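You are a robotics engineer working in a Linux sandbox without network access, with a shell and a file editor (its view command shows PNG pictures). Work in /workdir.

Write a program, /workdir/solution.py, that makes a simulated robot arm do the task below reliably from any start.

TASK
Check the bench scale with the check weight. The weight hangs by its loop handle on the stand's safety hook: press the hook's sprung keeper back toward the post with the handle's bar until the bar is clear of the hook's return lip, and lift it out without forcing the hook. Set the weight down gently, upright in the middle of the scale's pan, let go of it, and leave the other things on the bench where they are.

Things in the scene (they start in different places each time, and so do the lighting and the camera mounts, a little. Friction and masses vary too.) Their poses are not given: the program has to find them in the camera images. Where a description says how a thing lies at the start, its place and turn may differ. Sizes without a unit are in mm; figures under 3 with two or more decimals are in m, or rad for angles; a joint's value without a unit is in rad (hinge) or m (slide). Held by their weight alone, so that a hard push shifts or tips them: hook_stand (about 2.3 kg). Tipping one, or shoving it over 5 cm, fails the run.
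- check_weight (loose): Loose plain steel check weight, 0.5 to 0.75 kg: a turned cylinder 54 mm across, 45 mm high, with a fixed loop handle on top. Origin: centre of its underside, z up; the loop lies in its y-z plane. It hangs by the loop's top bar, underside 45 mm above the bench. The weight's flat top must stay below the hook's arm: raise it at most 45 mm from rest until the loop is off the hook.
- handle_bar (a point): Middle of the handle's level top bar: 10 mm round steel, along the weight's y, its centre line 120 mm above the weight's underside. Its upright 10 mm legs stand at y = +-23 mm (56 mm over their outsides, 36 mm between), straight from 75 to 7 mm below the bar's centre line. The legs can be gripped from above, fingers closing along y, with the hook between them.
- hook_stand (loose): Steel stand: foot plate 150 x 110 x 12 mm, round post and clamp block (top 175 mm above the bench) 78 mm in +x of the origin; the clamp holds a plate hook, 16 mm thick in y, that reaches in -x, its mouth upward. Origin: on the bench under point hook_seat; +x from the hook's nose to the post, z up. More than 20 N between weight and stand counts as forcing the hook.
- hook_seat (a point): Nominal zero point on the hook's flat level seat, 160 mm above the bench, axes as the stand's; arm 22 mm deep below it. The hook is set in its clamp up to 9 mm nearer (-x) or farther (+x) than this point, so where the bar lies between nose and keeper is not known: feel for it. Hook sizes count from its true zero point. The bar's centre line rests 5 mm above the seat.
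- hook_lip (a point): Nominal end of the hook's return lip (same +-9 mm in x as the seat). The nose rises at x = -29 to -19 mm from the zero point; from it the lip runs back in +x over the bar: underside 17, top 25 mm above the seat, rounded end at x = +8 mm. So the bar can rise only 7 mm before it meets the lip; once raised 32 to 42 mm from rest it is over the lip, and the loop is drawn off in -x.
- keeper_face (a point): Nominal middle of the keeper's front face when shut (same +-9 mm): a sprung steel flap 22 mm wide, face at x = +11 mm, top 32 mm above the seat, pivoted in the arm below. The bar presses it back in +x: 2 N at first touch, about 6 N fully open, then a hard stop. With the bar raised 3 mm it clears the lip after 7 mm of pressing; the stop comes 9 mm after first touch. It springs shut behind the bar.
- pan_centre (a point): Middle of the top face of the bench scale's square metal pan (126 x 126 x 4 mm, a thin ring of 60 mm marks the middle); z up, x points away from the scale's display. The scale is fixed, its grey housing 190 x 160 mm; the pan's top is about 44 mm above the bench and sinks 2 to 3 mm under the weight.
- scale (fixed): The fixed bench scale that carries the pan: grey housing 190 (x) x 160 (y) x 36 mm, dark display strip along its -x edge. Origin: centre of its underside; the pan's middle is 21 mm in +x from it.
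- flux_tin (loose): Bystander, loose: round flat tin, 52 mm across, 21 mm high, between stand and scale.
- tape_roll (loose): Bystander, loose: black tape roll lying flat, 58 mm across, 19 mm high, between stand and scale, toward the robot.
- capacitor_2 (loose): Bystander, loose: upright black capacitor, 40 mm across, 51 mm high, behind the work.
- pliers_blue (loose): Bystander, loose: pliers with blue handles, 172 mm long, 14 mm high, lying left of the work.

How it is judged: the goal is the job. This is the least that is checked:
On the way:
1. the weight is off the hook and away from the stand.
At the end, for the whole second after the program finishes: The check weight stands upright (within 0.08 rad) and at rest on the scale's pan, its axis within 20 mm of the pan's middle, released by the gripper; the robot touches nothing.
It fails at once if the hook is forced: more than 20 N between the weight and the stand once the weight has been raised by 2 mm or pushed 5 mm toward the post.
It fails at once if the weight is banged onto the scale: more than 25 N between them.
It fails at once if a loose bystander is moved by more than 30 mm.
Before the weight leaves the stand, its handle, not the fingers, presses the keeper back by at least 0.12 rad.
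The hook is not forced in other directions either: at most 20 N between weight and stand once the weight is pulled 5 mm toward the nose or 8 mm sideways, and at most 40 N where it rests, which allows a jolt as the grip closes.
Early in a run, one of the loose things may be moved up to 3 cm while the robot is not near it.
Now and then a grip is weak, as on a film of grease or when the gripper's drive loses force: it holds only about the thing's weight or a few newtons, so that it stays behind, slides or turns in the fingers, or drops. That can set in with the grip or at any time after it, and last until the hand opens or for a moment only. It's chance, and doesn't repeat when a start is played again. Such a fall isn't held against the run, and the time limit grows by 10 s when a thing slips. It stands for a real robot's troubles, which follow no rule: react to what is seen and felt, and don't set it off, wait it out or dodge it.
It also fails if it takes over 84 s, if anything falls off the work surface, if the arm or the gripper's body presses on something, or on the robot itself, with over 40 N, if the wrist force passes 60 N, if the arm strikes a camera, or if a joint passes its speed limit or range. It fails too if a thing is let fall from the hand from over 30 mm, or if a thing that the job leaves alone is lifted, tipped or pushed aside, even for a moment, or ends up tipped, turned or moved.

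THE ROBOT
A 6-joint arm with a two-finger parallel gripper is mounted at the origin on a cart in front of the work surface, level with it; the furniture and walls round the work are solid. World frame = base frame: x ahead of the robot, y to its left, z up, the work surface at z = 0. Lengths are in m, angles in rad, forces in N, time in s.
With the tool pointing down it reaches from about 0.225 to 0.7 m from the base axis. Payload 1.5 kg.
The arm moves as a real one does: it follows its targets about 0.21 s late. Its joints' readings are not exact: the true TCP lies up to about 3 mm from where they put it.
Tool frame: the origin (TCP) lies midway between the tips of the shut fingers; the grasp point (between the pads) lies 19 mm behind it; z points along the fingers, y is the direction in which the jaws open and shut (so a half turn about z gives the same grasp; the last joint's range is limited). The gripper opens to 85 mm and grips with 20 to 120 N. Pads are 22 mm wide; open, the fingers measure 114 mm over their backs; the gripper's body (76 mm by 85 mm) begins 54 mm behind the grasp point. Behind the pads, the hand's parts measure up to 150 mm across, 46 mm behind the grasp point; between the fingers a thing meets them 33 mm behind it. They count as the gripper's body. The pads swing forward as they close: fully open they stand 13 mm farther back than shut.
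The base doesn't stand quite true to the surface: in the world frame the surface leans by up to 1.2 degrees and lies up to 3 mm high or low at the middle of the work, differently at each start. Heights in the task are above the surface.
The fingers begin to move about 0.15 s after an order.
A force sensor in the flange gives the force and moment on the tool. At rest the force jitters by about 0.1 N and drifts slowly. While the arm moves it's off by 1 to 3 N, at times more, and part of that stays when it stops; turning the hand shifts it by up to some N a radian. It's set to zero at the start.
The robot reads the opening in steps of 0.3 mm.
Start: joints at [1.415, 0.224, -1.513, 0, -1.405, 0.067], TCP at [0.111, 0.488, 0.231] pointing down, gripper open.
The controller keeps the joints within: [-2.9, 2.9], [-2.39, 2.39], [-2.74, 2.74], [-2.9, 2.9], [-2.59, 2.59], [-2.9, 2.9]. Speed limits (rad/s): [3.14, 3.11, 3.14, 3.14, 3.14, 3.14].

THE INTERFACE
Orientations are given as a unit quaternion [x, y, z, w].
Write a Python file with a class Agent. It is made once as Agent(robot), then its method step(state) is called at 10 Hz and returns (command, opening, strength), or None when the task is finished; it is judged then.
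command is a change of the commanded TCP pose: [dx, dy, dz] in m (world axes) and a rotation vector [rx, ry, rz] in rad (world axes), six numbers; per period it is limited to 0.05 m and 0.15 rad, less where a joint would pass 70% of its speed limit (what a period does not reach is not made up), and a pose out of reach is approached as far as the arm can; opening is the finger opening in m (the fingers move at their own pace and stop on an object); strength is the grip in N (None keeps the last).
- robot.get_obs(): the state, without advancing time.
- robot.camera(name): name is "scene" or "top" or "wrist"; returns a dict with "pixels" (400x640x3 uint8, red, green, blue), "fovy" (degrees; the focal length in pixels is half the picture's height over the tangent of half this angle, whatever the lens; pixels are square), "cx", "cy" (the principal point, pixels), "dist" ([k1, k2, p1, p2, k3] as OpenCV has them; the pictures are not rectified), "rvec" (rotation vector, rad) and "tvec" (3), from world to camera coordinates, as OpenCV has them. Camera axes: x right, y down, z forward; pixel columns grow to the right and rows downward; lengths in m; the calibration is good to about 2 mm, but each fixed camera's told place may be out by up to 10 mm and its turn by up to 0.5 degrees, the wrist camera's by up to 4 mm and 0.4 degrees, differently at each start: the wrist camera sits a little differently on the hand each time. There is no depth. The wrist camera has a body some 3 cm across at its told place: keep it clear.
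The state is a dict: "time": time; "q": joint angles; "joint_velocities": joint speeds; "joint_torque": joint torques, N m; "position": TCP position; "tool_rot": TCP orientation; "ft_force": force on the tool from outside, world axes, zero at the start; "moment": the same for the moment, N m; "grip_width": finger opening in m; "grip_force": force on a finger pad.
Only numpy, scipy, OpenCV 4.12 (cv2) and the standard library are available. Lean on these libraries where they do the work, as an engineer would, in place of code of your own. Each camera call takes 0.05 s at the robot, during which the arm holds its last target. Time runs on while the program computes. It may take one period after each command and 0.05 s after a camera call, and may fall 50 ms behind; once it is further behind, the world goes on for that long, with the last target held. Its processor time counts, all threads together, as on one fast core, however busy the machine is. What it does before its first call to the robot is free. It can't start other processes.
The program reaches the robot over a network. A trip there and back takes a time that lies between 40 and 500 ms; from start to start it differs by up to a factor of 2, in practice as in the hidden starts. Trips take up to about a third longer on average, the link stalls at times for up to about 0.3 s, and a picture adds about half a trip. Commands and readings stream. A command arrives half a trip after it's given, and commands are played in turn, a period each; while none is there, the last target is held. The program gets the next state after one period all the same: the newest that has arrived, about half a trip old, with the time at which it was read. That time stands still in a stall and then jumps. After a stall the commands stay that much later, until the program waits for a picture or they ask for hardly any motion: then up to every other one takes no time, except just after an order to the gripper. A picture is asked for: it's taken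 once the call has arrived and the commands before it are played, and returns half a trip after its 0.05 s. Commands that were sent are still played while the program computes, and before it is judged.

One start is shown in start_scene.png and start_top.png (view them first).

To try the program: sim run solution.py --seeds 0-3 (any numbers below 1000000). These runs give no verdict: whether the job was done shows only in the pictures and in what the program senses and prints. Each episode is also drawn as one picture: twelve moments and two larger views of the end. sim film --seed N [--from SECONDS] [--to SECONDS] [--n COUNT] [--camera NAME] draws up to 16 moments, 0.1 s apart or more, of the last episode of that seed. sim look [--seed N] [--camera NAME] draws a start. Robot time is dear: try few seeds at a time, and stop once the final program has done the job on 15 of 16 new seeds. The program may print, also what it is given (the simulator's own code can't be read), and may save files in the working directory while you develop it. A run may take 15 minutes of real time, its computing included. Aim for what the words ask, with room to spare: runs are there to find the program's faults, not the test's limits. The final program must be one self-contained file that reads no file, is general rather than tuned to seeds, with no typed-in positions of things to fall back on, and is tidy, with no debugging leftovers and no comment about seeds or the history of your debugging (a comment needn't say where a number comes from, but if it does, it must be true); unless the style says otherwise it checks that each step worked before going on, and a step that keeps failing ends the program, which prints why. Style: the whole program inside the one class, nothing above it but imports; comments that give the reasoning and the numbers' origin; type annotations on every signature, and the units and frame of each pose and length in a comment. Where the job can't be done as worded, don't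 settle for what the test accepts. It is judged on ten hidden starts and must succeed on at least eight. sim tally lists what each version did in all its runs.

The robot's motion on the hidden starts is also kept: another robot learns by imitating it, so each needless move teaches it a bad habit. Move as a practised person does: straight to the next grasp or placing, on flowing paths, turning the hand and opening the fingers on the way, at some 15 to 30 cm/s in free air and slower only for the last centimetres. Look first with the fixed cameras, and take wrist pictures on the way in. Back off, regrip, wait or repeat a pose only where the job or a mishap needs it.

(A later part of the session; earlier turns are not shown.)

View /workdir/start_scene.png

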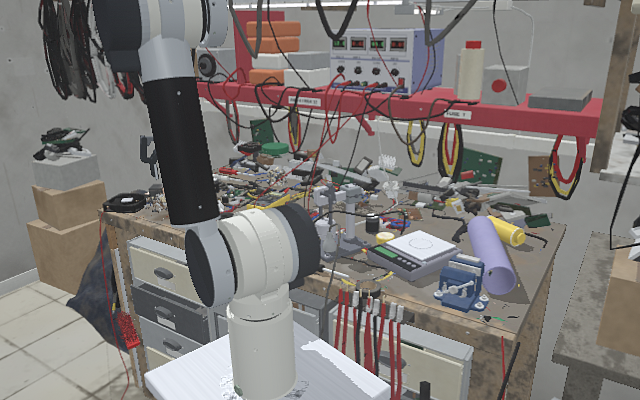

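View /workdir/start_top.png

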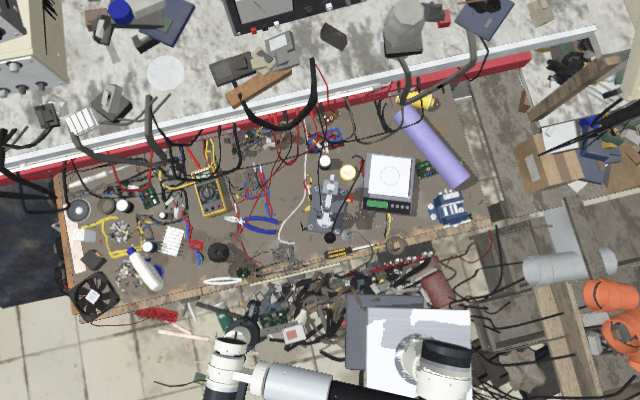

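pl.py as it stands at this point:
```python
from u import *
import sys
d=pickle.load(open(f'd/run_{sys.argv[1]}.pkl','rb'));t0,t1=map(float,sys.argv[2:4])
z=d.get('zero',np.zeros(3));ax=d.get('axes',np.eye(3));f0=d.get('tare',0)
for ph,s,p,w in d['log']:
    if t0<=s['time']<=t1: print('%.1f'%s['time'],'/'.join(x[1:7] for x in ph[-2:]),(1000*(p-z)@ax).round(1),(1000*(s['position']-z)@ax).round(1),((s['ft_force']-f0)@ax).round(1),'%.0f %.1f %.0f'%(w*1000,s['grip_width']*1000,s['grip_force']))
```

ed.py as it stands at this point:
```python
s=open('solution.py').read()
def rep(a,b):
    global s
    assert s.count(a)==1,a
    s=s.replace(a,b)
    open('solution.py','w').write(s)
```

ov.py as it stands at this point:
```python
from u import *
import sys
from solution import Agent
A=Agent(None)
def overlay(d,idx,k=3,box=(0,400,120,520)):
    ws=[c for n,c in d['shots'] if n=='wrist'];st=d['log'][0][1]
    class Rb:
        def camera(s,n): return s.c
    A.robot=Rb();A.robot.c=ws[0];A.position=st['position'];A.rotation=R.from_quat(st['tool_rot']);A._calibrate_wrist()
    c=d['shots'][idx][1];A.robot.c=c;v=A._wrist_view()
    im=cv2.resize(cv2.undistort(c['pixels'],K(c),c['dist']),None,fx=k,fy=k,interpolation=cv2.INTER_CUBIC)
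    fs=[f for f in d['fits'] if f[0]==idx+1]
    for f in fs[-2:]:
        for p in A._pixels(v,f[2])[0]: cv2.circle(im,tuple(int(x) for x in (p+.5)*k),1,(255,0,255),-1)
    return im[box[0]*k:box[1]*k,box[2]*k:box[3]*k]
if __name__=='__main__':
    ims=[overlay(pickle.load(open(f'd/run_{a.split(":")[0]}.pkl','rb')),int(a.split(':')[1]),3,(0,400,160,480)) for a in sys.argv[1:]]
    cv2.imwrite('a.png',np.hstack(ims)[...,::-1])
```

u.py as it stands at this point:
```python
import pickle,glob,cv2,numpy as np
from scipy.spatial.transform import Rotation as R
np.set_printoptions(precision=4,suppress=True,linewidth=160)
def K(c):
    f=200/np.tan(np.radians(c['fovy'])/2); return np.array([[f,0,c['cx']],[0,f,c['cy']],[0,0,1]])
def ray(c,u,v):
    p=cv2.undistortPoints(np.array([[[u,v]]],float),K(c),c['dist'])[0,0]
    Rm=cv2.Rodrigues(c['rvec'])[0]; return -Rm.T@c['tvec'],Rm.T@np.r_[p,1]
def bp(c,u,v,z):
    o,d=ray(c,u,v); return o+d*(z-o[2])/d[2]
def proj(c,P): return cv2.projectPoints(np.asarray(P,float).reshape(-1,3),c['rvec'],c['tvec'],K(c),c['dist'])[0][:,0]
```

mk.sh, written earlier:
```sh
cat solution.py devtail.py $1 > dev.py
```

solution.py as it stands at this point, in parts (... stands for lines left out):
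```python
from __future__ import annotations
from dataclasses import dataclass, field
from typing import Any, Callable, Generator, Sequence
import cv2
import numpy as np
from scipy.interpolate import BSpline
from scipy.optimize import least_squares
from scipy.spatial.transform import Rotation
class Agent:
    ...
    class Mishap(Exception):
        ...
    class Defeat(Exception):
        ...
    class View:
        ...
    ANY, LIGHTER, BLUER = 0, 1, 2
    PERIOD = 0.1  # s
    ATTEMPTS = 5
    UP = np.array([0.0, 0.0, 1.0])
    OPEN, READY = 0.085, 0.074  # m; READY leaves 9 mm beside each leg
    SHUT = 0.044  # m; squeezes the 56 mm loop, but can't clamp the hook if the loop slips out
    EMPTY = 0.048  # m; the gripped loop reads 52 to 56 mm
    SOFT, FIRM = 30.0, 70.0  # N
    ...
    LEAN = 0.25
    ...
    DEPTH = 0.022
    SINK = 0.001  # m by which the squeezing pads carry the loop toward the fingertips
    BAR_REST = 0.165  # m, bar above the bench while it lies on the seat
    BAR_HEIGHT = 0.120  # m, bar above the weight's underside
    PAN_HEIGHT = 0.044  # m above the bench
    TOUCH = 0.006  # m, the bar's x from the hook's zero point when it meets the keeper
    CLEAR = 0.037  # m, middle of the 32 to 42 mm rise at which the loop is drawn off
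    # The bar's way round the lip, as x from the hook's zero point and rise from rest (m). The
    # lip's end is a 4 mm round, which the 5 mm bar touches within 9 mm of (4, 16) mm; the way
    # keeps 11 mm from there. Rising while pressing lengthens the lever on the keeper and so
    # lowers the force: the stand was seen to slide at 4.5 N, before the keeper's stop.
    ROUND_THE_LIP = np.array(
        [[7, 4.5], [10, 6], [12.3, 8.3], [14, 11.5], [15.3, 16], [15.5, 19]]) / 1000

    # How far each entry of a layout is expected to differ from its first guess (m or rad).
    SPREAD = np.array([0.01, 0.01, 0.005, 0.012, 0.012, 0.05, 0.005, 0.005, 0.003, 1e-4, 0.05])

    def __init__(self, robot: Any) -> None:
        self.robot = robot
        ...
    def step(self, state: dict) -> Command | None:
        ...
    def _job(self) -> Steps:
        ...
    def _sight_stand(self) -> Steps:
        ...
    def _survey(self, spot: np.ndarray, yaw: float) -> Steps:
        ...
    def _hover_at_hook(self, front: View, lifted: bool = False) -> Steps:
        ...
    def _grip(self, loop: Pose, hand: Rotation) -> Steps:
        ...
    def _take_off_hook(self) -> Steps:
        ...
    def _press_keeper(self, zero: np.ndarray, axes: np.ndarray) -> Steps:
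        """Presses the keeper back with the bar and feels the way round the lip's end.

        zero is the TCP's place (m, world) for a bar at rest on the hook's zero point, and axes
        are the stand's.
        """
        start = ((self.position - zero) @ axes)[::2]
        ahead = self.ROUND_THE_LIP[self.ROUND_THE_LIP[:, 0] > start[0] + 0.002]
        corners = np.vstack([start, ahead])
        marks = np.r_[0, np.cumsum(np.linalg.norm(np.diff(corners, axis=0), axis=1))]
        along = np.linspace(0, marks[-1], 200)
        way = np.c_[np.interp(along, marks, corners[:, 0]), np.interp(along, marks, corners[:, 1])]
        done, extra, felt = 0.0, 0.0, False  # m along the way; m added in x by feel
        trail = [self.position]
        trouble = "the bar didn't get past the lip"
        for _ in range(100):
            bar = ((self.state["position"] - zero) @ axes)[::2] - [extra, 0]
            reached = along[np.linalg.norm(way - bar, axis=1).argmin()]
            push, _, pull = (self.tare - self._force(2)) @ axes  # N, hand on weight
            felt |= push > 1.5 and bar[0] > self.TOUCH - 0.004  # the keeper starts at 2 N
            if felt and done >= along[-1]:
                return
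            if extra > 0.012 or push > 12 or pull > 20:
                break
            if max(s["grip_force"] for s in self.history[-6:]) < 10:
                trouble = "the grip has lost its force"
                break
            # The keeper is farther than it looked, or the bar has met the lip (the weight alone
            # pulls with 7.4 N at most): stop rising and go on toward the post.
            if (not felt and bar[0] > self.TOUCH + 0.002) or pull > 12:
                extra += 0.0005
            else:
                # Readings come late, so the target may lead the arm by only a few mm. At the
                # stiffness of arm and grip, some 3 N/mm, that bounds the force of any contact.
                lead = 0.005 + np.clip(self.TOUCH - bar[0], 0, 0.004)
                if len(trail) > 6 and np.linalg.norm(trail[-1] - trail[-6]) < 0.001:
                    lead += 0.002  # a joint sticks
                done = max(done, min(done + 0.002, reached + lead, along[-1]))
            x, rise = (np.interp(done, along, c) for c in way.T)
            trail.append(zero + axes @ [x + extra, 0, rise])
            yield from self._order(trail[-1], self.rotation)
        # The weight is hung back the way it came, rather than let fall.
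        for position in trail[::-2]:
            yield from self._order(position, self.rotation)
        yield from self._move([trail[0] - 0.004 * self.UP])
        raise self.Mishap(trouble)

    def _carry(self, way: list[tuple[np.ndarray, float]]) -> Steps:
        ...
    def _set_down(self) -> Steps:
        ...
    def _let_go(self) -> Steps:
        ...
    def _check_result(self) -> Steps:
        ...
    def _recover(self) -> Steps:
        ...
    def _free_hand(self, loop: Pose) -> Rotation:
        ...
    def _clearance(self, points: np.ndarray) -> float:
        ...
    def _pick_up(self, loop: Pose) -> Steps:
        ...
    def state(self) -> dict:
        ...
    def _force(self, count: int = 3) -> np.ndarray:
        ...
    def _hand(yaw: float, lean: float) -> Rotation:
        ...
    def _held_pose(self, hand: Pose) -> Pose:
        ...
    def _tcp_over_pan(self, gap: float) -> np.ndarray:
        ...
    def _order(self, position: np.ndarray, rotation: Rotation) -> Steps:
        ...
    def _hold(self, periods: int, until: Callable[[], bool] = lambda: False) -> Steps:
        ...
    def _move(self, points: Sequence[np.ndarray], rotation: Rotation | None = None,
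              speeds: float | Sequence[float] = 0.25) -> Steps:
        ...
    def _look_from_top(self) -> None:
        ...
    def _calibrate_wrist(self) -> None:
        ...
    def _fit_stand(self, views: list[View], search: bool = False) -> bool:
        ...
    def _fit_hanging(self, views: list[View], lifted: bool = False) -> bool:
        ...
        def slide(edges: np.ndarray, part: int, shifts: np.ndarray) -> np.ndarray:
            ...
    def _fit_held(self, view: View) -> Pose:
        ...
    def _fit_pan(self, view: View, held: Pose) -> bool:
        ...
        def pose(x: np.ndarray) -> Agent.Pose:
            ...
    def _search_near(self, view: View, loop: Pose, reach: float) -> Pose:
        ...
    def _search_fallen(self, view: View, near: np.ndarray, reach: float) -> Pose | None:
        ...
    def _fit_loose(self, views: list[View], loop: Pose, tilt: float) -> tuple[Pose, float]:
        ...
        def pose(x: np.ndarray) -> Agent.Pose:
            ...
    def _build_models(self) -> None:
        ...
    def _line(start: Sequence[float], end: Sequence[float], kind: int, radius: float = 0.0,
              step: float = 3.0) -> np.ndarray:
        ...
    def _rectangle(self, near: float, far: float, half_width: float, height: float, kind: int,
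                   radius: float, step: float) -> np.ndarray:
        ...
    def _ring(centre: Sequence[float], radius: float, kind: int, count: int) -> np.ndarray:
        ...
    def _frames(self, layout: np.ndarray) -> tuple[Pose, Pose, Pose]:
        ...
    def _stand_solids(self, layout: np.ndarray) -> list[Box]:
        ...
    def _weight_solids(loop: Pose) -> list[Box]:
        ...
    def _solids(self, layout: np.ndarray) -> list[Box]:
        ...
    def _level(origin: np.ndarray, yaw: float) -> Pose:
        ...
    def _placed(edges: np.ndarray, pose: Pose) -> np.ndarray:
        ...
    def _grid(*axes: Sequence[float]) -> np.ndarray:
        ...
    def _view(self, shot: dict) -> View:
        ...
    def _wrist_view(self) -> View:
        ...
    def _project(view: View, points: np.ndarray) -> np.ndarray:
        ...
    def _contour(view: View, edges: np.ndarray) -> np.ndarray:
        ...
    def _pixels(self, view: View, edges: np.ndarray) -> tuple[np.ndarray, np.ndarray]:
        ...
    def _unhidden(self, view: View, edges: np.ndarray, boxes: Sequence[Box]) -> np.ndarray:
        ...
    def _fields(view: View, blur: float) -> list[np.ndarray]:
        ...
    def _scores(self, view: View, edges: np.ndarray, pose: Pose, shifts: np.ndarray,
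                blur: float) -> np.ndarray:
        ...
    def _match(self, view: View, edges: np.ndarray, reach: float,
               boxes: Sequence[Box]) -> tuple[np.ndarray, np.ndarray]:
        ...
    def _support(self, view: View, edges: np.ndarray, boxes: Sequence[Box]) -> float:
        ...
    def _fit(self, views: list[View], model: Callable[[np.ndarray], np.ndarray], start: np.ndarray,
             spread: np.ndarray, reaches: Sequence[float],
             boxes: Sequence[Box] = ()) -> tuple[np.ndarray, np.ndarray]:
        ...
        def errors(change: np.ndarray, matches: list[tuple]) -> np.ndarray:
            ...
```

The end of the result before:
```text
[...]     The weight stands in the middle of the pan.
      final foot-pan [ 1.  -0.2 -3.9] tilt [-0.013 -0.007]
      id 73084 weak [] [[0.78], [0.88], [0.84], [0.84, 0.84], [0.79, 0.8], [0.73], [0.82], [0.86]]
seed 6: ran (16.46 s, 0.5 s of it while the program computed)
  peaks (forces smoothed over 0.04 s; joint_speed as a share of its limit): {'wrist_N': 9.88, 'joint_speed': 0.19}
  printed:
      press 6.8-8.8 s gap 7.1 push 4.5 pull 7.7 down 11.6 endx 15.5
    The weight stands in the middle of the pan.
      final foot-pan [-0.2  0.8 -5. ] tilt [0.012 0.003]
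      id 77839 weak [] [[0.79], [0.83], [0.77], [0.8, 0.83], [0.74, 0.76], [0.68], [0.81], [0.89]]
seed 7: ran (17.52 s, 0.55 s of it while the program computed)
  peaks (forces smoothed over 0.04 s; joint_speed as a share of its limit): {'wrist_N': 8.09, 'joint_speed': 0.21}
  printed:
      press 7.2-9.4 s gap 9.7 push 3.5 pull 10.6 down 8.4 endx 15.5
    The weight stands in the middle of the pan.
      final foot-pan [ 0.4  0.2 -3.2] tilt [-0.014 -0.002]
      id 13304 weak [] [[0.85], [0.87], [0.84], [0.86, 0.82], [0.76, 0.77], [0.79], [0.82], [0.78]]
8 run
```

```bash
cd /workdir; python3 pl.py 73084 6 18; python3 pl.py 13304 6.3 10; python3 pl.py 77839 6 9.5
```

```text
6.0 grip/hold [-8.   1.9 -1. ] [-9.8  2.3  6.7] [ 1.1 -0.5 -0.3] 44 73.9 0
6.1 grip/hold [-8.   1.9 -1. ] [-8.9  2.3  2. ] [ 0.   0.1 -0. ] 44 73.9 0
6.2 grip/hold [-8.   1.9 -1. ] [-8.3  2.1  0.4] [-0.2  0.   0.1] 44 73.9 0
6.3 grip/hold [-8.   1.9 -1. ] [-7.9  1.9  0.1] [-0.1  0.   0.3] 44 61.1 0
6.4 take_o/move [-7.7  1.5  0.6] [-7.4  1.6  0.3] [-1.4  1.2  8.4] 44 54.5 32
6.5 take_o/move [-7.2  0.4  4.5] [-7.3  1.6  0.3] [-0.6  1.1  8.1] 44 54.5 32
6.6 take_o/move [-7.  0.  6.] [-7.4  1.6  0.3] [-1.7  1.1  8.4] 44 54.5 32
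6.7 take_o/hold [-7.  0.  6.] [-7.3  1.6  0.3] [-0.9  0.8  8.1] 44 54.5 32
6.8 take_o/hold [-7.  0.  6.] [-7.3  1.5  0.3] [-1.1  2.2  7.5] 44 54.5 32
6.9 take_o/hold [-7.  0.  6.] [-7.3  1.1  0.4] [0.8 2.9 4.8] 44 54.5 31
7.0 take_o/hold [-7.  0.  6.] [-8.3  0.4  0.5] [ 1.6  0.7 -0.3] 44 54.5 32
7.1 press_/press_ [-5.   0.   5.8] [-9.7  0.1  0.7] [ 0.1 -0.1 -6.1] 44 54.1 33
7.2 press_/press_ [-3.   0.   5.6] [-9.9  0.1  1.2] [-0.5 -0.1 -8. ] 44 54.1 33
7.3 press_/press_ [-1.   0.   5.4] [-8.6 -0.   3.2] [-0.4  0.1 -6.8] 44 52.7 76
7.4 press_/press_ [1.  0.  5.2] [-7.5 -0.   4.9] [-0.5 -0.  -7.5] 44 52.7 76
7.5 press_/press_ [3.  0.  4.9] [-5.8  0.1  6.6] [-0.8  0.3 -7.7] 44 52.7 77
7.6 press_/press_ [ 4.9 -0.   4.7] [-3.8  0.2  8.3] [ -0.8   0.2 -14.3] 44 52.7 76
7.7 press_/press_ [6.8 0.  4.5] [-1.9  0.2  8. ] [-1.1  0.2 -7.6] 44 52.7 77
7.8 press_/press_ [8.6 0.  5.3] [0.3 0.3 7.3] [-0.3 -0.3 -7.9] 44 52.7 77
7.9 press_/press_ [10.3 -0.   6.3] [2.  0.4 6.3] [-0.5  0.1 -7.4] 44 52.7 77
8.0 press_/press_ [10.3  0.   6.3] [3.7 0.4 5.7] [-0.   0.4 -7.2] 44 52.7 77
8.1 press_/press_ [10.4  0.   6.4] [5.7 0.5 5.4] [-1.3  0.5 -6.9] 44 52.7 77
8.2 press_/press_ [11.8  0.   7.8] [7.5 0.6 5.5] [-3.5  0.1 -7.1] 44 52.7 77
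8.3 press_/press_ [12.7  0.   9.1] [9.  0.6 6. ] [-3.2  0.2 -7.3] 44 52.7 77
8.4 press_/press_ [13.2 -0.  10.1] [9.9 0.7 6.5] [-2.9  0.1 -7.7] 44 52.7 77
8.5 press_/press_ [13.5  0.  10.6] [10.3  0.7  6.9] [-3.   0.6 -7.6] 44 52.7 77
8.6 press_/press_ [14.   0.  11.7] [11.1  0.7  7.8] [-3.   0.2 -7.8] 44 52.7 77
8.7 press_/press_ [14.5  0.  13.4] [12.2  0.8  9. ] [-3.1 -0.  -7.8] 44 52.7 77
8.8 press_/press_ [14.9 -0.  14.6] [13.   0.8 10. ] [-3.6 -0.  -7.3] 44 52.7 77
8.9 press_/press_ [15.2 -0.  15.5] [13.5  0.8 10.9] [-3.6  0.4 -7.6] 44 52.7 77
9.0 press_/press_ [15.3  0.  16.6] [13.9  0.4 11.8] [-3.6  0.4 -7.8] 44 52.7 77
9.1 press_/press_ [15.4  0.  17.9] [14.4  0.2 13. ] [-2.9  0.4 -7.3] 44 52.7 77
9.2 press_/press_ [15.5 -0.  19. ] [14.8  0.1 14.1] [-2.8  0.3 -6.8] 44 52.7 77
9.3 carry/move [15.4 -0.  21.9] [15.1  0.1 15. ] [-2.7  0.2 -6.9] 44 52.7 77
9.4 carry/move [14.3  0.  26.7] [15.2  0.1 15.8] [-2.9  0.2 -7.2] 44 52.7 77
9.5 carry/move [11.7 -0.  31.3] [15.2  0.  16.5] [-2.9 -0.3 -7.4] 44 52.7 77
9.6 carry/move [ 7.2  0.  34.7] [15.1  0.  17.1] [-2.4 -0.  -7.2] 44 52.7 77
9.7 carry/move [ 1.2 -0.  36.5] [14.8 -0.  19.3] [-1.7 -0.2 -8.3] 44 52.7 77
9.8 carry/move [-5.9  0.  37. ] [14.6  0.  24.1] [-1.9  0.1 -7.3] 44 52.7 77
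9.9 carry/move [-14.  -0.  37.] [13.4  0.  29.6] [-0.6 -0.  -8. ] 44 52.7 77
10.0 carry/move [-22.9   0.   37. ] [12.3  0.  36.1] [ 0.4  0.1 -6.4] 44 52.7 77
10.1 carry/move [-32.9   0.   37. ] [ 7.9 -0.1 39.4] [ 2.3  0.4 -7.1] 44 52.7 77
10.2 carry/move [-43.8   0.   37. ] [-0.9 -0.5 38.7] [-0.3 -0.3 -8. ] 44 52.7 77
10.3 carry/move [-55.7   0.   37. ] [-9.4 -0.8 38.1] [ 0.3  0.2 -6.7] 44 52.7 77
10.4 carry/move [-68.2   3.3  37. ] [-18.   -1.1  38.1] [ 0.3  1.2 -7. ] 44 52.7 77
10.5 carry/move [-78.6  13.3  37. ] [-27.5  -1.4  38. ] [ 1.2 -0.8 -7.3] 44 52.7 77
10.6 carry/move [-85.3  28.1  37. ] [-38.3  -1.   37.9] [ 0.6  0.6 -7.5] 44 52.7 77
10.7 carry/move [-89.2  45.7  37. ] [-49.7  -0.2  37.8] [ 0.9  0.4 -7.3] 44 52.7 77
10.8 carry/move [-90.9  65.5  37. ] [-61.5   3.2  37.8] [ 0.  -0.  -7.8] 44 52.7 77
10.9 carry/move [-89.2  86.8  36.9] [-72.2  10.4  37.8] [ 0.4 -1.4 -7.4] 44 52.7 77
11.0 carry/move [-84.  109.   36.7] [-80.3  22.2  37.9] [ 0.1 -0.8 -6.3] 44 52.7 77
11.1 carry/move [-75.5 131.2  36.5] [-85.7  37.6  38. ] [ 0.9 -0.2 -7.3] 44 52.7 77
11.2 carry/move [-64.5 152.9  36.2] [-88.5  55.5  38.1] [ 0.5 -0.7 -8.3] 44 52.7 77
11.3 carry/move [-51.5 173.8  35.8] [-90.1  74.9  37.9] [-0.3 -0.7 -7.8] 44 52.7 77
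11.4 carry/move [-37.4 194.2  35.3] [-88.5  95.4  36.8] [-1.2 -0.5 -7.2] 44 52.7 77
11.5 carry/move [-23.4 214.3  34.4] [-81.9 116.8  37.1] [ 0.1 -1.2 -6.8] 44 52.7 77
11.6 carry/move [ -9.7 234.1  33.2] [-72.7 138.2  37.3] [-0.8 -0.4 -6.2] 44 52.7 77
11.7 carry/move [  3.5 253.3  31.4] [-61.  159.3  37.3] [-0.7 -1.2 -8.7] 44 52.7 77
11.8 carry/move [ 15.2 270.1  29.4] [-47.6 180.2  37.2] [ 0.2 -1.  -6.8] 44 52.7 77
11.9 carry/move [ 23.5 282.   27.6] [-34.  200.4  36.7] [ 0.5  0.1 -7.2] 44 52.7 77
12.0 carry/move [ 28.4 289.2  26.3] [-20.3 220.3  35.8] [-0.   0.2 -8. ] 44 52.7 77
12.1 carry/move [ 30.1 291.6  25.9] [ -6.9 239.6  34.4] [-0.2  0.6 -6.3] 44 52.7 77
12.2 set_do/move [ 30.4 291.2  23.1] [  5.2 257.2  32.5] [ 0.4 -0.2 -6.3] 44 52.7 77
12.6 set_do/move [ 30.9 290.1  15.1] [ 27.8 289.1  27.1] [-0.1 -0.5 -6.5] 44 52.7 77
12.7 set_do/move [ 31.2 289.4   7.5] [ 28.9 290.4  26.7] [-0.2 -0.5 -6.9] 44 52.7 77
12.8 set_do/move [ 31.2 289.3   4.6] [ 29.4 290.9  26.4] [-0.5  0.  -6.6] 44 52.7 77
12.9 set_do [ 31.2 289.3   4.6] [ 29.3 290.6  24.7] [-0.2 -0.4 -6.7] 44 52.7 77
13.0 set_do [ 31.2 289.3   4.6] [ 31.6 292.4  21.8] [-0.7  0.8 -6.3] 44 52.7 77
13.1 set_do [ 31.2 289.3   4.6] [ 32.  292.6  15.1] [ 0.6  0.2 -7.9] 44 52.7 77
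13.2 set_do [ 31.2 289.3   4.6] [ 30.2 291.6   8.6] [-0.5 -0.  -8. ] 44 52.7 77
13.3 set_do [ 31.2 289.3   3.6] [ 30.2 291.7   6.4] [ 0.7 -0.1 -7.7] 44 52.7 77
13.4 set_do [ 31.2 289.3   2.6] [ 30.9 291.1   6.1] [ 0.1 -0.4 -7.3] 44 52.7 77
13.5 set_do [ 31.2 289.3   1.8] [ 31.2 290.4   5.8] [-0.2 -0.1 -7.6] 44 52.7 77
13.6 set_do [ 31.2 289.3   1.6] [ 31.3 290.    5.6] [-0.1 -0.2 -7.3] 44 52.7 77
13.7 set_do [ 31.2 289.3   0.9] [ 31.4 289.8   4.9] [ 0.1  0.1 -7.3] 44 52.7 77
13.8 set_do [ 31.2 289.3  -0.1] [ 31.2 289.7   3.6] [ 0.4  0.4 -7.7] 44 52.7 77
13.9 set_do [ 31.1 289.3  -1.1] [ 31.2 289.6   2.8] [ 0.2  0.4 -7. ] 44 52.7 77
14.0 set_do [ 31.1 289.2  -1.6] [ 31.4 289.5   2.4] [ 0.2 -0.2 -6.3] 44 52.7 77
14.1 set_do [ 31.1 289.2  -2. ] [ 31.5 289.6   1.9] [-0.3 -0.1 -5.3] 44 52.7 77
14.2 set_do [ 31.1 289.2  -2.7] [ 31.6 289.6   1.3] [-0.1 -0.1 -3.6] 44 52.7 77
14.3 let_go/hold [ 31.1 289.2  -2.7] [ 31.7 289.6   0.6] [-0.3 -0.6 -2.6] 85 52.7 77
14.4 let_go/hold [ 31.1 289.2  -2.7] [ 31.7 289.6   0.1] [-0.5 -0.7 -1.1] 85 52.7 77
14.5 let_go/hold [ 31.1 289.2  -2.7] [ 31.7 289.6  -0.5] [-1.  -0.8  0.4] 85 52.7 77
14.6 let_go/hold [ 31.1 289.2  -2.7] [ 31.7 289.6  -1. ] [-0.8 -0.5  1.2] 85 52.7 77
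14.7 check_/move [ 30.4 289.3   0.1] [ 31.8 289.7  -1.4] [-0.3  0.1  0.5] 85 65.9 0
14.8 check_/move [ 28.4 289.4   8.5] [ 31.7 289.7  -1.6] [-0.5  0.   0.6] 85 79.5 0
14.9 check_/move [ 25.  289.5  22.3] [ 31.6 289.6  -1.8] [-0.4 -0.2  0.9] 85 85.0 0
15.0 check_/move [ 20.6 289.7  40.4] [ 31.6 289.6  -1.8] [-0.5  0.1  1. ] 85 85.0 0
15.1 check_/move [ 17.3 289.9  54.2] [ 31.6 289.6  -1.8] [-0.1  0.2  0.8] 85 85.0 0
15.2 check_/move [ 15.2 290.   62.6] [ 28.8 287.1   1.1] [-0.7  0.2 -0.3] 85 85.0 0
15.3 check_/move [ 14.5 290.   65.4] [ 25.8 284.7  11.9] [ 0.6 -0.7 -2.4] 85 85.0 0
15.4  [ 14.5 290.   65.4] [ 23.5 286.2  29.6] [ 0.9  0.1 -0.1] 85 85.0 0
6.4 grip/hold [-3.7 -0.2 -1. ] [-3.9  0.2  0.2] [-0.4 -0.2  0. ] 44 67.0 0
6.5 take_o/move [-3.5 -0.1  0.6] [-3.5  0.4  0.4] [0.6 1.9 6.8] 44 54.5 32
6.6 take_o/move [-2.9 -0.   4.5] [-3.3  0.5  0.4] [-0.5  0.6  7.7] 44 54.5 32
6.7 take_o/move [-2.7  0.   6. ] [-3.3  0.5  0.4] [-1.7  0.3  8.4] 44 54.5 32
6.8 take_o/hold [-2.7  0.   6. ] [-3.3  0.5  0.4] [-1.   0.4  7.9] 44 54.5 32
6.9 take_o/hold [-2.7  0.   6. ] [-3.3  0.5  0.4] [-1.2  0.4  8.2] 44 54.5 32
7.0 take_o/hold [-2.7  0.   6. ] [-3.3  0.5  0.4] [-1.1  0.5  8.2] 44 54.5 32
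7.1 take_o/hold [-2.7  0.   6. ] [-3.4  0.2  0.6] [1.2 0.7 0. ] 44 54.5 32
7.2 press_/press_ [-0.7  0.   5.7] [-4.2 -1.5  0.8] [-0.1  0.  -6.2] 44 54.1 33
7.3 press_/press_ [1.3 0.  5.4] [-3.7 -1.6  2. ] [ 0.6  0.1 -6.2] 44 54.1 33
7.4 press_/press_ [ 3.2 -0.   5.1] [-3.  -1.   3.2] [ 0.2  0.5 -6.5] 44 54.1 33
7.5 press_/press_ [ 5.2 -0.   4.8] [-2.7 -0.7  4. ] [ 0.   0.3 -6.6] 44 52.7 76
7.6 press_/press_ [7.1 0.  4.6] [-1.9 -0.4  5. ] [-0.  -0.2 -6.6] 44 52.7 76
7.7 press_/press_ [ 8.4 -0.   5.2] [-0.2  0.2  6.7] [ 0.5  0.4 -6.8] 44 52.7 76
7.8 press_/press_ [ 9.9 -0.   5.9] [1.7 0.5 8.3] [ -0.5   0.1 -10.6] 44 52.7 76
7.9 press_/press_ [10.1  0.   6.1] [3.7 0.5 7.8] [-0.1 -0.2 -6.2] 44 52.7 76
8.0 press_/press_ [10.3  0.   6.3] [5.7 0.5 6.8] [-2.   0.  -5.8] 44 52.7 76
8.1 press_/press_ [10.6  0.   6.6] [6.5 0.3 5.8] [-2.4 -0.1 -6.7] 44 52.7 76
8.2 press_/press_ [12. -0.  8.] [7.8 0.3 5.9] [-3.3 -0.9 -7.2] 44 52.7 76
8.3 press_/press_ [12.8  0.   9.3] [9.2 0.3 6.3] [-3.  -1.  -7.7] 44 52.7 76
8.4 press_/press_ [13.2 -0.  10. ] [9.7 0.3 6.6] [-2.5 -0.8 -7.5] 44 52.7 76
8.5 press_/press_ [13.4  0.  10.4] [10.1  0.3  6.8] [-2.7 -0.8 -7.3] 44 52.7 76
8.6 press_/press_ [13.8 -0.  11.1] [10.7  0.3  7.5] [-3.3 -0.9 -6.8] 44 52.7 76
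8.7 press_/press_ [14.4 -0.  13. ] [11.8  0.3  8.7] [-3.3 -0.5 -7.3] 44 52.7 76
8.8 press_/press_ [14.8  0.  14.2] [12.7  0.3  9.7] [-3.  -0.7 -7.2] 44 52.7 76
8.9 press_/press_ [15. -0. 15.] [13.1  0.3 10.5] [-2.9 -0.3 -7.6] 44 52.7 76
9.0 press_/press_ [15.2 -0.  15.7] [13.4  0.3 11.1] [-2.8  0.2 -7.6] 44 52.7 76
9.1 press_/press_ [15.4  0.  16.9] [13.9  0.2 12.1] [-3.1  0.7 -7.6] 44 52.7 76
9.2 press_/press_ [15.4 -0.  18.1] [14.4  0.3 13.3] [-3.2  0.  -7.7] 44 52.7 76
9.3 press_/press_ [15.5 -0.  19. ] [14.8  0.3 14.3] [-3.2 -0.3 -7.8] 44 52.7 76
9.4 carry/move [15.4  0.  21.8] [15.   0.2 15. ] [-3.5 -0.4 -7.5] 44 52.7 76
9.5 carry/move [14.3 -0.  26.7] [15.1  0.2 15.6] [-3.3 -0.4 -7.4] 44 52.7 76
9.6 carry/move [11.7  0.  31.2] [15.3  0.1 16.4] [-3.2  0.4 -7.4] 44 52.7 76
9.7 carry/move [ 7.3  0.  34.6] [15.3  0.1 17.1] [-2.8  0.  -6.8] 44 52.7 76
9.8 carry/move [ 1.4  0.  36.5] [15.2 -0.1 17.9] [-2.9 -0.1 -7.3] 44 52.7 76
9.9 carry/move [-5.7  0.  37. ] [14.9 -0.5 20.4] [-2.   0.2 -7.4] 44 52.7 76
10.0 carry/move [-13.6  -0.   37. ] [14.8 -1.  26.3] [-0.8  0.2 -6.6] 44 52.7 76
6.0 grip/hold [-1.1 -1.5 -1. ] [-1.5 -1.3  0.7] [-0.1  0.  -0. ] 44 73.9 0
6.2 grip/hold [-1.1 -1.5 -1. ] [-1.2 -1.1  0.2] [0.  0.1 0.3] 44 64.9 0
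6.2 take_o/move [-0.8 -1.2  0.6] [-0.7 -0.9  0.3] [-1.6  0.6 11.6] 44 54.5 32
6.3 take_o/move [-0.3 -0.3  4.5] [-0.6 -0.8  0.4] [-0.2 -0.3  9.6] 44 54.5 32
6.5 take_o/move [-0.1 -0.   6. ] [-0.7 -0.8  0.4] [-1.6 -0.5 10.1] 44 54.5 32
6.5 take_o/hold [-0.1 -0.   6. ] [-0.6 -0.8  0.3] [-0.8 -0.5  9.7] 44 54.5 32
6.7 take_o/hold [-0.1 -0.   6. ] [-0.7 -0.8  0.3] [-1.7 -0.9  9.4] 44 54.5 32
6.8 take_o/hold [-0.1 -0.   6. ] [-0.8 -0.9  0.6] [ 1.5  0.9 -0.1] 44 54.5 32
6.8 press_/press_ [1.9 0.  5.6] [-1.7 -2.7  0.8] [-0.1 -0.4 -6.5] 44 54.1 33
7.0 press_/press_ [ 3.9 -0.   5.2] [-1.3 -2.8  2.1] [-0.1 -0.4 -6.3] 44 54.1 33
7.0 press_/press_ [ 5.8 -0.   4.8] [-0.4 -1.4  4.1] [-0.7 -0.5 -6.7] 44 52.7 76
7.2 press_/press_ [7.7 0.  4.8] [-0.2 -0.7  5. ] [-0.7 -1.1 -6.6] 44 52.7 76
7.2 press_/press_ [ 9.3 -0.   5.6] [ 0.7 -0.   5.8] [-0.4 -0.9 -6.4] 44 52.7 76
7.3 press_/press_ [10.3 -0.   6.3] [2.1 0.9 5.9] [-0.7 -0.9 -6. ] 44 52.7 76
7.5 press_/press_ [10.4  0.   6.4] [3.5 1.9 5.5] [-0.4 -0.9 -6.3] 44 52.7 76
7.5 press_/press_ [10.4 -0.   6.4] [5.  2.5 5.3] [-1.2 -1.  -6.1] 44 52.7 76
7.7 press_/press_ [10.8 -0.   6.8] [6.6 1.8 5.5] [-2.9 -0.1 -6.1] 44 52.7 76
7.8 press_/press_ [12.2 -0.   8.2] [8.5 1.1 6.1] [-2.9  0.1 -6.4] 44 52.7 76
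7.8 press_/press_ [13.2  0.   9.9] [9.8 0.5 6.7] [-3.4  0.6 -6.2] 44 52.7 76
8.0 press_/press_ [13.6 -0.  10.7] [10.3  0.1  6.9] [-3.6  0.2 -5.9] 44 52.7 76
8.1 press_/press_ [13.8  0.  11.1] [10.7 -0.1  7.2] [-3.7 -0.2 -6.4] 44 52.7 76
8.2 press_/press_ [14.1 -0.  11.9] [11.3 -0.1  7.9] [-4.5 -0.7 -6.6] 44 52.7 76
8.2 press_/press_ [14.6 -0.  13.6] [12.4 -0.   9.2] [-3.2 -0.6 -7.7] 44 52.7 76
8.3 press_/press_ [15.   0.  15.1] [13.3  0.1 10.4] [-3.6 -0.5 -6.8] 44 52.7 76
8.4 press_/press_ [15.3 -0.  15.9] [13.7  0.1 11.2] [-3.6 -0.3 -6.9] 44 52.7 76
8.6 press_/press_ [15.3  0.  16.7] [13.9  0.2 11.9] [-3.6 -0.5 -6.8] 44 52.7 76
8.7 press_/press_ [15.4  0.  17.8] [14.3  0.2 13. ] [-3.4  0.  -6.8] 44 52.7 76
8.8 press_/press_ [15.5  0.  19. ] [14.8  0.2 14.3] [-3.3 -0.4 -6.4] 44 52.7 76
8.8 carry/move [15.4  0.  21.8] [15.2  0.3 15.3] [-3.5 -0.6 -6.4] 44 52.7 76
8.9 carry/move [14.3  0.  26.7] [15.3  0.2 16. ] [-3.2 -0.1 -6.6] 44 52.7 76
9.1 carry/move [11.7  0.  31.2] [15.3  0.2 16.6] [-2.9 -0.4 -6.7] 44 52.7 76
9.2 carry/move [ 7.3  0.  34.6] [15.3  0.1 17.3] [-2.9 -0.5 -7. ] 44 52.7 76
9.2 carry/move [ 1.3  0.  36.5] [15.1 -0.  18.2] [-2.5 -1.1 -7.6] 44 52.7 76
9.3 carry/move [-5.7  0.  37. ] [14.7 -0.4 21.5] [-1.6 -1.  -7.5] 44 52.7 76
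9.4 carry/move [-13.7  -0.   37. ] [14.2 -1.  27.2] [-0.6 -1.1 -6.6] 44 52.7 76
```

```bash
cd /workdir; python3 - <<'E'
from ed import rep
rep('''        start = ((self.position - zero) @ axes)[::2]
        ahead''','''        # Once the joints are free the target drops to half the room, or the bar would overshoot.
        start = np.array([(self.position - zero) @ axes[:, 0], 0.003])
        ahead''')
rep("[[7, 4.5], [10, 6],","[[7, 3.5], [10, 5.8],")
rep("        trail = [self.position]\n","        trail = [zero + axes @ [start[0], 0, start[1]]]\n")
rep("trail[0] - 0.004 * self.UP","trail[0] - start[1] * self.UP")
E
cat > fault.py <<'E'
_Dev=Agent
class Agent(_Dev):
    n=0
    def step(s,st):
        c=super().step(st)
        if c is None: return c
        if s.n==0 and s.holding and 'zero' in s.out:
            b=(s.position-s.out['zero'])@s.out['axes']*1000; ph=s.out['log'][-1][0]
            k=KINDS[int(abs(s.out['shots'][0][1]['tvec'][0])*1e7%1e5)]
            if {'press':b[0]>12,'lip':b[0]<3 and b[2]>30,'nose':b[0]<-45 and b[2]>30,'side':abs(b[1])>50,'mid':abs(b[1])>140,'pan':'_set_down' in ph,
                'edge':np.linalg.norm((s.position-s.pan[0])[:2])<.11}[k]: s.n=1;print('FAULT',k,st['time'],b)
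        if 0<s.n<4: s.n+=1; return c[0],0.060,c[2]
        return c
KINDS={25147:'press',92788:'lip',66172:'nose',32618:'mid',85939:'pan',73084:'edge',77839:'side',13304:'mid'}
E
sh mk.sh fault.py; sim run dev.py --seeds 0-7
```

```text
seed 0: ran (18.69 s, 0.56 s of it while the program computed)
  peaks (forces smoothed over 0.04 s; joint_speed as a share of its limit): {'wrist_N': 23.08, 'joint_speed': 0.32}
  printed:
    FAULT press 8.4 [1.22202740e+01 2.37356057e-14 8.21334134e+00]
      press 7.3-9.8 s gap 9.0 push 4.9 pull 6.9 down 9.8 endx 15.5
    The weight stands in the middle of the pan.
      final foot-pan [-0.   1.9 -8.1] tilt [-0.007 -0.014]
      id 25147 weak [] [[0.9], [0.91], [0.85], [0.85, 0.85], [0.79, 0.78], [0.24], [0.63], [0.7], [0.79]]
seed 1: ran (23.93 s, 0.65 s of it while the program computed)
  peaks (forces smoothed over 0.04 s; joint_speed as a share of its limit): {'wrist_N': 7.61, 'joint_speed': 0.21}
  printed:
      press 6.5-8.1 s gap 2.0 push 4.6 pull 6.7 down 6.9 endx 15.5
    FAULT lip 8.4583 [1.07521039e+00 2.95734993e-14 3.65611882e+01]
    9.2 s: the weight slipped out of the fingers; looking for the weight again.
      press 14.2-15.7 s gap 0.9 push 4.3 pull 7.8 down 7.1 endx 15.5
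    The weight stands in the middle of the pan.
      final foot-pan [ 0.3  1.3 -4.2] tilt [0.013 0.004]
      id 92788 weak [] [[0.86], [0.86], [0.78], [0.79, 0.78], [0.71, 0.69], [0.89], [0.83], [0.87, 0.78], [0.79, 0.69], [0.8], [0.76], [0.81]]
seed 2: ran (15.23 s, 0.8 s of it while the program computed)
  peaks (forces smoothed over 0.04 s; joint_speed as a share of its limit): {'wrist_N': 8.65, 'joint_speed': 0.24}
  printed:
      press 7.7-9.8 s gap 7.3 push 4.2 pull 6.6 down 8.7 endx 15.5
    FAULT nose 10.825 [-5.27559254e+01  3.71655825e-14  3.70000000e+01]
    11.6 s: the weight slipped out of the fingers; looking for the weight again.
    Giving up: the weight has toppled over.
      final foot-pan [ -22.6 -241.4  -32.2] tilt [-0.983  0.181]
      id 66172 weak [6.9, 11.5] [[0.9], [0.93], [0.89], [0.91, 0.89], [0.84, 0.79], [0.74], [0.52], [0.75], [0.42], [0.55], [0.48], [0.52], [0.44]]
seed 3: ran (15.53 s, 0.82 s of it while the program computed)
  peaks (forces smoothed over 0.04 s; joint_speed as a share of its limit): {'wrist_N': 7.99, 'joint_speed': 0.26}
  printed:
      press 7.2-9.0 s gap 3.1 push 4.0 pull 7.2 down 8.6 endx 15.5
    FAULT mid 10.9 [ -61.15902104 -161.45598207   36.41965464]
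    11.7 s: the weight slipped out of the fingers; looking for the weight again.
    Giving up: the weight has toppled over.
      final foot-pan [ -72.7  136.5 -133.8] tilt [-0.053 -0.999]
      id 32618 weak [11.3] [[0.83], [0.82], [0.83], [0.78, 0.81], [0.76, 0.74], [0.6], [0.48], [0.44], [0.49], [0.46], [0.57], [0.36], [0.81]]
seed 4: ran (15.82 s, 0.47 s of it while the program computed)
  peaks (forces smoothed over 0.04 s; joint_speed as a share of its limit): {'wrist_N': 9.48, 'joint_speed': 0.18}
  printed:
      press 7.3-9.5 s gap 11.3 push 3.6 pull 7.5 down 9.5 endx 15.5
    FAULT pan 11.9583 [-132.05167775  218.37056997   21.48531905]
    The weight stands in the middle of the pan.
      final foot-pan [-10.5   4.8  -3.4] tilt [0.003 0.015]
      id 85939 weak [] [[0.82], [0.9], [0.83], [0.84, 0.9], [0.76, 0.78], [0.79], [0.83], [0.83]]
seed 5: ran (15.69 s, 0.81 s of it while the program computed)
  peaks (forces smoothed over 0.04 s; joint_speed as a share of its limit): {'wrist_N': 8.43, 'joint_speed': 0.26}
  printed:
      press 7.0-9.3 s gap 14.2 push 3.6 pull 7.9 down 8.6 endx 15.5
    FAULT edge 11.525 [-23.65433246 214.31603702  34.48349496]
    12.2 s: the weight slipped out of the fingers; looking for the weight again.
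    Giving up: the weight has toppled over.
      final foot-pan [-59.9 -45.7 -65.2] tilt [ 0.999 -0.05 ]
      id 73084 weak [] [[0.79], [0.9], [0.85], [0.87, 0.82], [0.79, 0.81], [0.34], [0.29], [0.63], [0.46], [0.31], [0.16], [0.19], [0.34]]
seed 6: ran (14.82 s, 0.78 s of it while the program computed)
  peaks (forces smoothed over 0.04 s; joint_speed as a share of its limit): {'wrist_N': 9.43, 'joint_speed': 0.26}
  printed:
      press 6.8-8.8 s gap 7.0 push 4.1 pull 7.0 down 10.9 endx 15.5
    FAULT side 10.3 [-87.11253712 -65.47726605  37.00243744]
    11.1 s: the weight slipped out of the fingers; looking for the weight again.
    Giving up: the weight has toppled over.
      final foot-pan [-121.2  159.3  -16.4] tilt [0.981 0.192]
      id 77839 weak [11.0] [[0.8], [0.83], [0.76], [0.79, 0.84], [0.73, 0.77], [0.45], [0.58], [0.42], [0.33], [0.39], [0.28], [0.64], [0.45]]
seed 7: ran (15.8 s, 0.78 s of it while the program computed)
  peaks (forces smoothed over 0.04 s; joint_speed as a share of its limit): {'wrist_N': 8.08, 'joint_speed': 0.23}
  printed:
      press 7.1-9.3 s gap 9.7 push 3.1 pull 7.2 down 8.7 endx 15.5
    FAULT mid 11.2417 [ -43.86205298 -142.52984259   36.73174525]
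    12.0 s: the weight slipped out of the fingers; looking for the weight again.
    Giving up: the weight has toppled over.
      final foot-pan [-36.3  80.4 -48.1] tilt [0.027 0.011]
      id 13304 weak [11.9] [[0.85], [0.86], [0.86], [0.86, 0.81], [0.75, 0.73], [0.54], [0.5], [0.57], [0.35], [0.44], [0.95], [0.45], [0.46]]
seed 0 drawn, picture: /workdir/pics/film_35_0.png
seed 1 drawn, picture: /workdir/pics/film_35_1.png
seed 2 drawn, picture: /workdir/pics/film_35_2.png
seed 3 drawn, picture: /workdir/pics/film_35_3.png
seed 4 drawn, picture: /workdir/pics/film_35_4.png
seed 5 drawn, picture: /workdir/pics/film_35_5.png
seed 6 drawn, picture: /workdir/pics/film_35_6.png
seed 7 drawn, picture: /workdir/pics/film_35_7.png
8 run
```

```bash
cd /workdir; mkdir -p d/f1; cp d/run_* d/f1/; python3 - <<'E'
from ov import *
ims=[overlay(pickle.load(open(f'd/run_{a}.pkl','rb')),4,1,(0,400,0,640)) for a in('66172','32618','73084','77839','13304','92788')]
cv2.imwrite('a.png',np.vstack([np.hstack(ims[:3]),np.hstack(ims[3:])])[...,::-1])
E
python3 pl.py 25147 8.2 18 | awk 'NR%2'
```

View /workdir/a.png

```text
8.2 press_/press_ [10.3 -0.   6.1] [ 5.8 -0.1  4.8] [-2.7  0.1 -5.6] 44 52.7 76
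8.4 press_/press_ [12.2  0.   8.2] [8.2 0.5 5.3] [-3.9 -0.6 -5.8] 44 52.7 76
8.6 press_/press_ [13.3 -0.  10.3] [10.1  1.2  6.5] [-3.4 -0.3 -6.2] 44 52.7 76
8.8 press_/press_ [13.9  0.  11.4] [11.1  1.2  7.3] [-3.5  0.4 -6.5] 44 52.7 76
9.0 press_/press_ [15.1  0.  15.2] [13.6  1.4 10.4] [-0.7 -0.5  0.2] 44 60.0 0
9.2 press_/press_ [15.3 -0.  16.5] [14.1  0.7 11.7] [-4.9 -1.6 11.6] 44 49.3 59
9.4 press_/press_ [15.4  0.  17.1] [14.1  0.5 12.3] [-2.   1.  -2.5] 44 48.6 57
9.6 press_/press_ [15.4 -0.  18.1] [14.2 -0.7 13.2] [-2.3 -0.3 -6.5] 44 48.2 56
9.8 carry/move [15.4  0.  21.9] [14.9 -0.3 14.7] [-2.4 -0.5 -6.7] 44 48.2 56
10.0 carry/move [11.6  0.  31.3] [15.2  0.1 16.8] [-2.5 -0.6 -6.7] 44 48.2 56
10.2 carry/move [ 0.9  0.  36.6] [15.4  0.1 18.9] [-2.2  0.1 -7.3] 44 48.2 56
10.4 carry/move [-14.4   0.   37. ] [14.2 -2.  21.7] [  2.4   0.4 -23.6] 44 48.2 57
10.6 carry/move [-33.6   0.   37. ] [12.1  0.2 35.2] [ 1.1 -0.6 -5.2] 44 48.2 62
10.8 carry/move [-56.7  -0.   37. ] [-0.6  3.2 40.5] [ 0.2 -0.2 -5.5] 44 48.2 62
11.0 carry/move [-78.9 -15.1  37. ] [-18.5   1.2  38.1] [ 0.8  0.1 -6.9] 44 48.2 62
11.2 carry/move [-87.2 -49.   37. ] [-38.4   0.8  37.9] [-0.3  0.7 -6.8] 44 48.2 62
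11.4 carry/move [-78.6 -89.5  37. ] [-61.7  -2.4  37.5] [ 0.3  0.7 -6.4] 44 48.2 62
11.6 carry/move [ -49.5 -126.1   36.9] [-80.3 -23.5  37.4] [-1.2  1.  -5.5] 44 48.2 62
11.8 carry/move [ -11.9 -157.4   36.9] [-87.9 -57.9  37.8] [-0.9  1.3 -6. ] 44 48.2 62
12.0 carry/move [  29.5 -185.    36.8] [-73.7 -96.2  38.4] [-0.7 -0.4 -6.9] 44 48.2 62
12.2 carry/move [  71.6 -211.4   35.9] [ -43.5 -131.1   38.6] [-0.6  0.  -4.9] 44 48.2 62
12.4 carry/move [ 112.8 -237.4   33.7] [  -6.3 -161.6   38.2] [-1.5  1.2 -7.3] 44 48.2 62
12.6 carry/move [ 152.4 -262.4   30.1] [  32.2 -191.1   37.2] [-0.3  1.3 -5.6] 44 48.2 62
12.8 carry/move [ 188.6 -285.2   25. ] [  73.6 -216.7   36.4] [-0.8  0.9 -6.1] 44 48.2 62
13.0 carry/move [ 208.4 -297.8   21.3] [ 114.  -241.8   34.1] [ 0.1  0.1 -5.5] 44 48.2 62
13.2 set_do/move [ 212.3 -300.1   19.6] [ 152.7 -265.8   30.4] [-0.6  0.1 -5.6] 44 48.2 62
13.9 set_do/move [ 217.  -302.8    9.9] [ 210.1 -298.9   21.4] [-0.7  0.4 -5.6] 44 48.2 61
14.1 set_do [ 217.1 -302.9    7.9] [ 210.9 -299.1   21.2] [-1.1  0.9 -5.8] 44 48.2 62
14.3 set_do [ 217.1 -302.9    7.9] [ 214.2 -300.7   17.8] [-0.4  0.4 -5.7] 44 48.2 62
14.5 set_do [ 217.1 -302.9    7.4] [ 217.6 -302.    11.4] [-0.3  0.1 -5.5] 44 48.2 62
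14.7 set_do [ 217.1 -302.9    6.5] [ 218.7 -301.9   10.5] [-0.6 -0.1 -6.1] 44 48.2 62
14.9 set_do [ 217.1 -302.9    6.2] [ 218.6 -301.9   10.2] [-0.2 -0.1 -5.7] 44 48.2 62
15.1 set_do [ 217.1 -302.9    4.7] [ 217.9 -302.2    8.6] [-1.2  0.8 -1.7] 44 48.2 62
15.3 set_do [ 217.1 -302.9    3.9] [ 217.7 -302.3    7.9] [-1.   0.7 -0. ] 44 48.2 63
15.5 let_go/hold [ 217.  -302.9    3.5] [ 217.5 -302.3    6.9] [-1.5  0.6  2. ] 85 48.2 63
15.7 let_go/hold [ 217.  -302.9    3.5] [ 217.6 -302.2    5.9] [-1.2  1.2  7.7] 85 48.2 64
15.9 let_go/hold [ 217.  -302.9    3.5] [ 217.9 -302.1    5.9] [-2.1  0.4  9.3] 85 48.2 65
16.1 check_/move [ 216.4 -302.9    6.3] [ 216.6 -302.6    3.5] [0.  0.4 0.1] 85 73.9 0
16.3 check_/move [ 210.9 -302.6   28.5] [ 216.6 -302.6    3.5] [-0.3  0.4  0.5] 85 85.0 0
16.5 check_/move [ 203.1 -302.3   60.4] [ 216.6 -302.6    3.5] [-0.2  0.5  0.5] 85 85.0 0
16.7 check_/move [ 200.3 -302.2   71.5] [ 213.9 -304.     6.5] [ 0.3  1.  -1.4] 85 85.0 0
```

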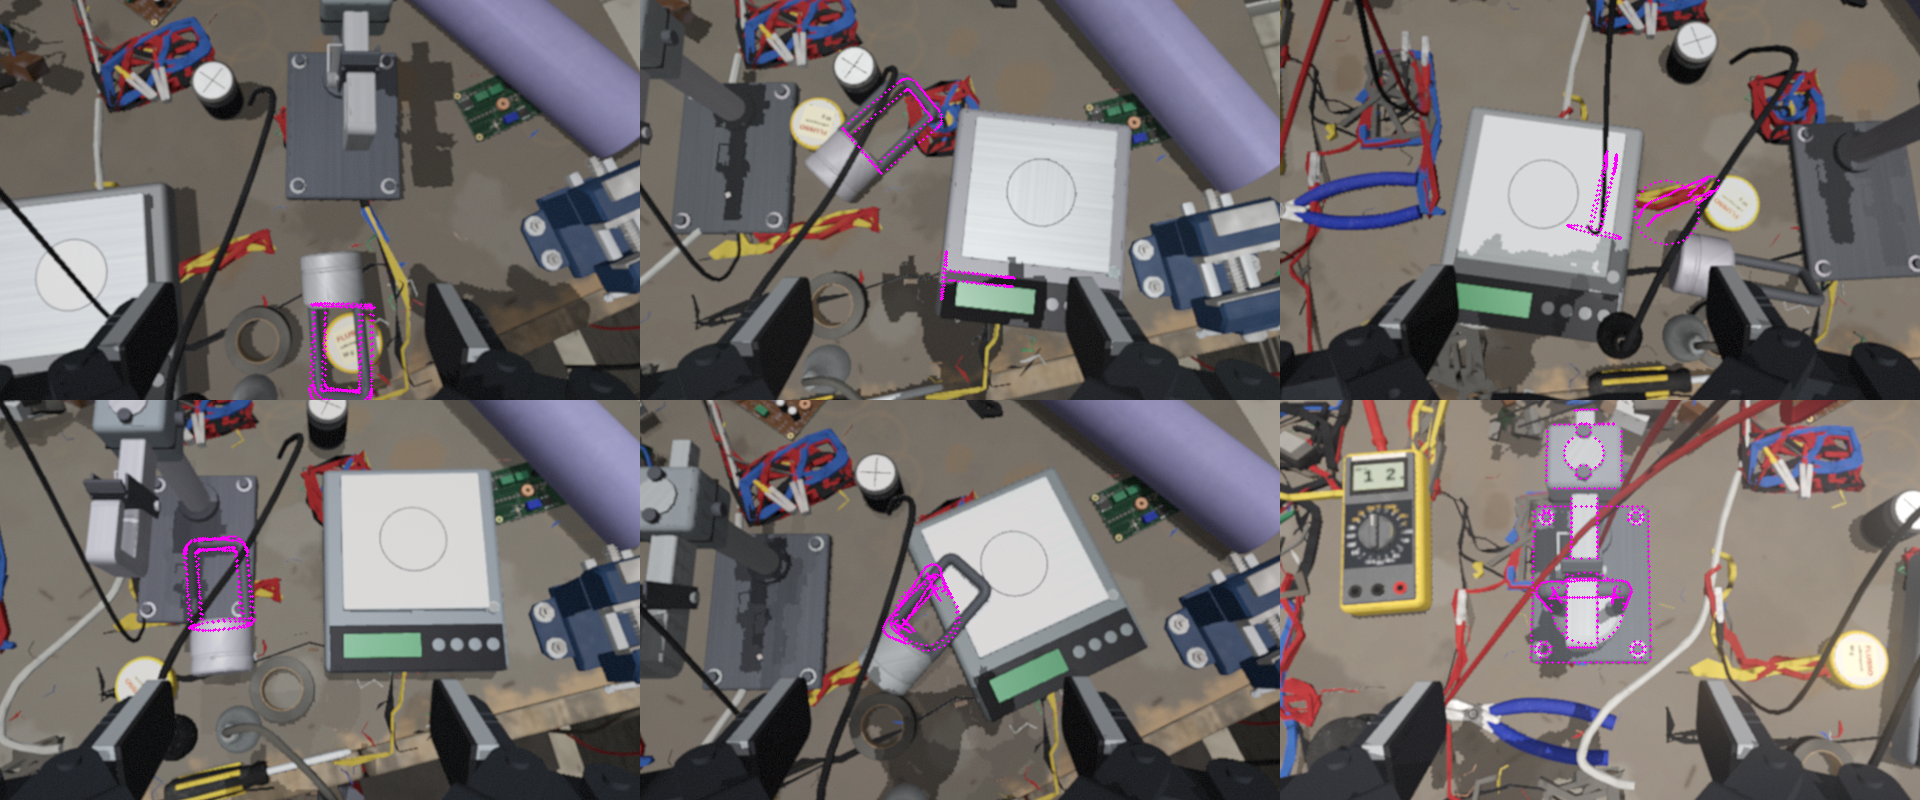

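```bash
cd /workdir; cat > fk.py <<'E'
from u import *
from scipy.optimize import least_squares
S=[c['st'] for f in('views','views0') for c in pickle.load(open(f'd/{f}.pkl','rb'))]
for f in glob.glob('d/f1/*'): S+=[l[1] for l in pickle.load(open(f,'rb'))['log'][::8]]
q=np.array([s['q'] for s in S]);P=np.array([s['position'] for s in S]);T=R.from_quat([s['tool_rot'] for s in S])
import itertools
best=[]
for sg in itertools.product((1,-1),repeat=5):
    Rs=[R.from_euler('z',q[:,0])]
    for a,i in zip('yyzyz',range(1,6)): Rs.append(Rs[-1]*R.from_euler(a,sg[i-1]*q[:,i]))
    D=Rs[-1].inv()*T;best.append(((D*D.mean().inv()).magnitude().max(),sg,D.mean().as_rotvec(),Rs))
e,sg,D,Rs=min(best,key=lambda b:b[0]);print(e,sg,D)
M=[r.as_matrix() for r in Rs]
cols=[np.tile([0,0,1.],(len(q),1)),M[0][:,:,0],M[0][:,:,1],M[1][:,:,0],M[1][:,:,2],M[2][:,:,0],M[2][:,:,2],M[3][:,:,0],M[3][:,:,1],M[4][:,:,0],M[4][:,:,2]]
A=np.stack(cols,-1).reshape(-1,len(cols));x=np.linalg.lstsq(A,P.ravel(),rcond=None)[0];print(x,np.abs(A@x-P.ravel()).max())
d=pickle.load(open(sorted(glob.glob('d/cap_*.pkl'))[0],'rb'))
cv2.imwrite('a.png',np.vstack([cv2.resize(d[k]['pixels'],None,fx=2,fy=2) for k in('scene','top')])[...,::-1])
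E
python3 fk.py
```

```text
5.6770312318676245e-16 (1, -1, 1, -1, 1) [0.     0.     3.1416]
[ 0.2616  0.      0.0126  0.      0.3573  0.      0.4254 -0.     -0.0459  0.      0.3084] 6.106226635438361e-16
```

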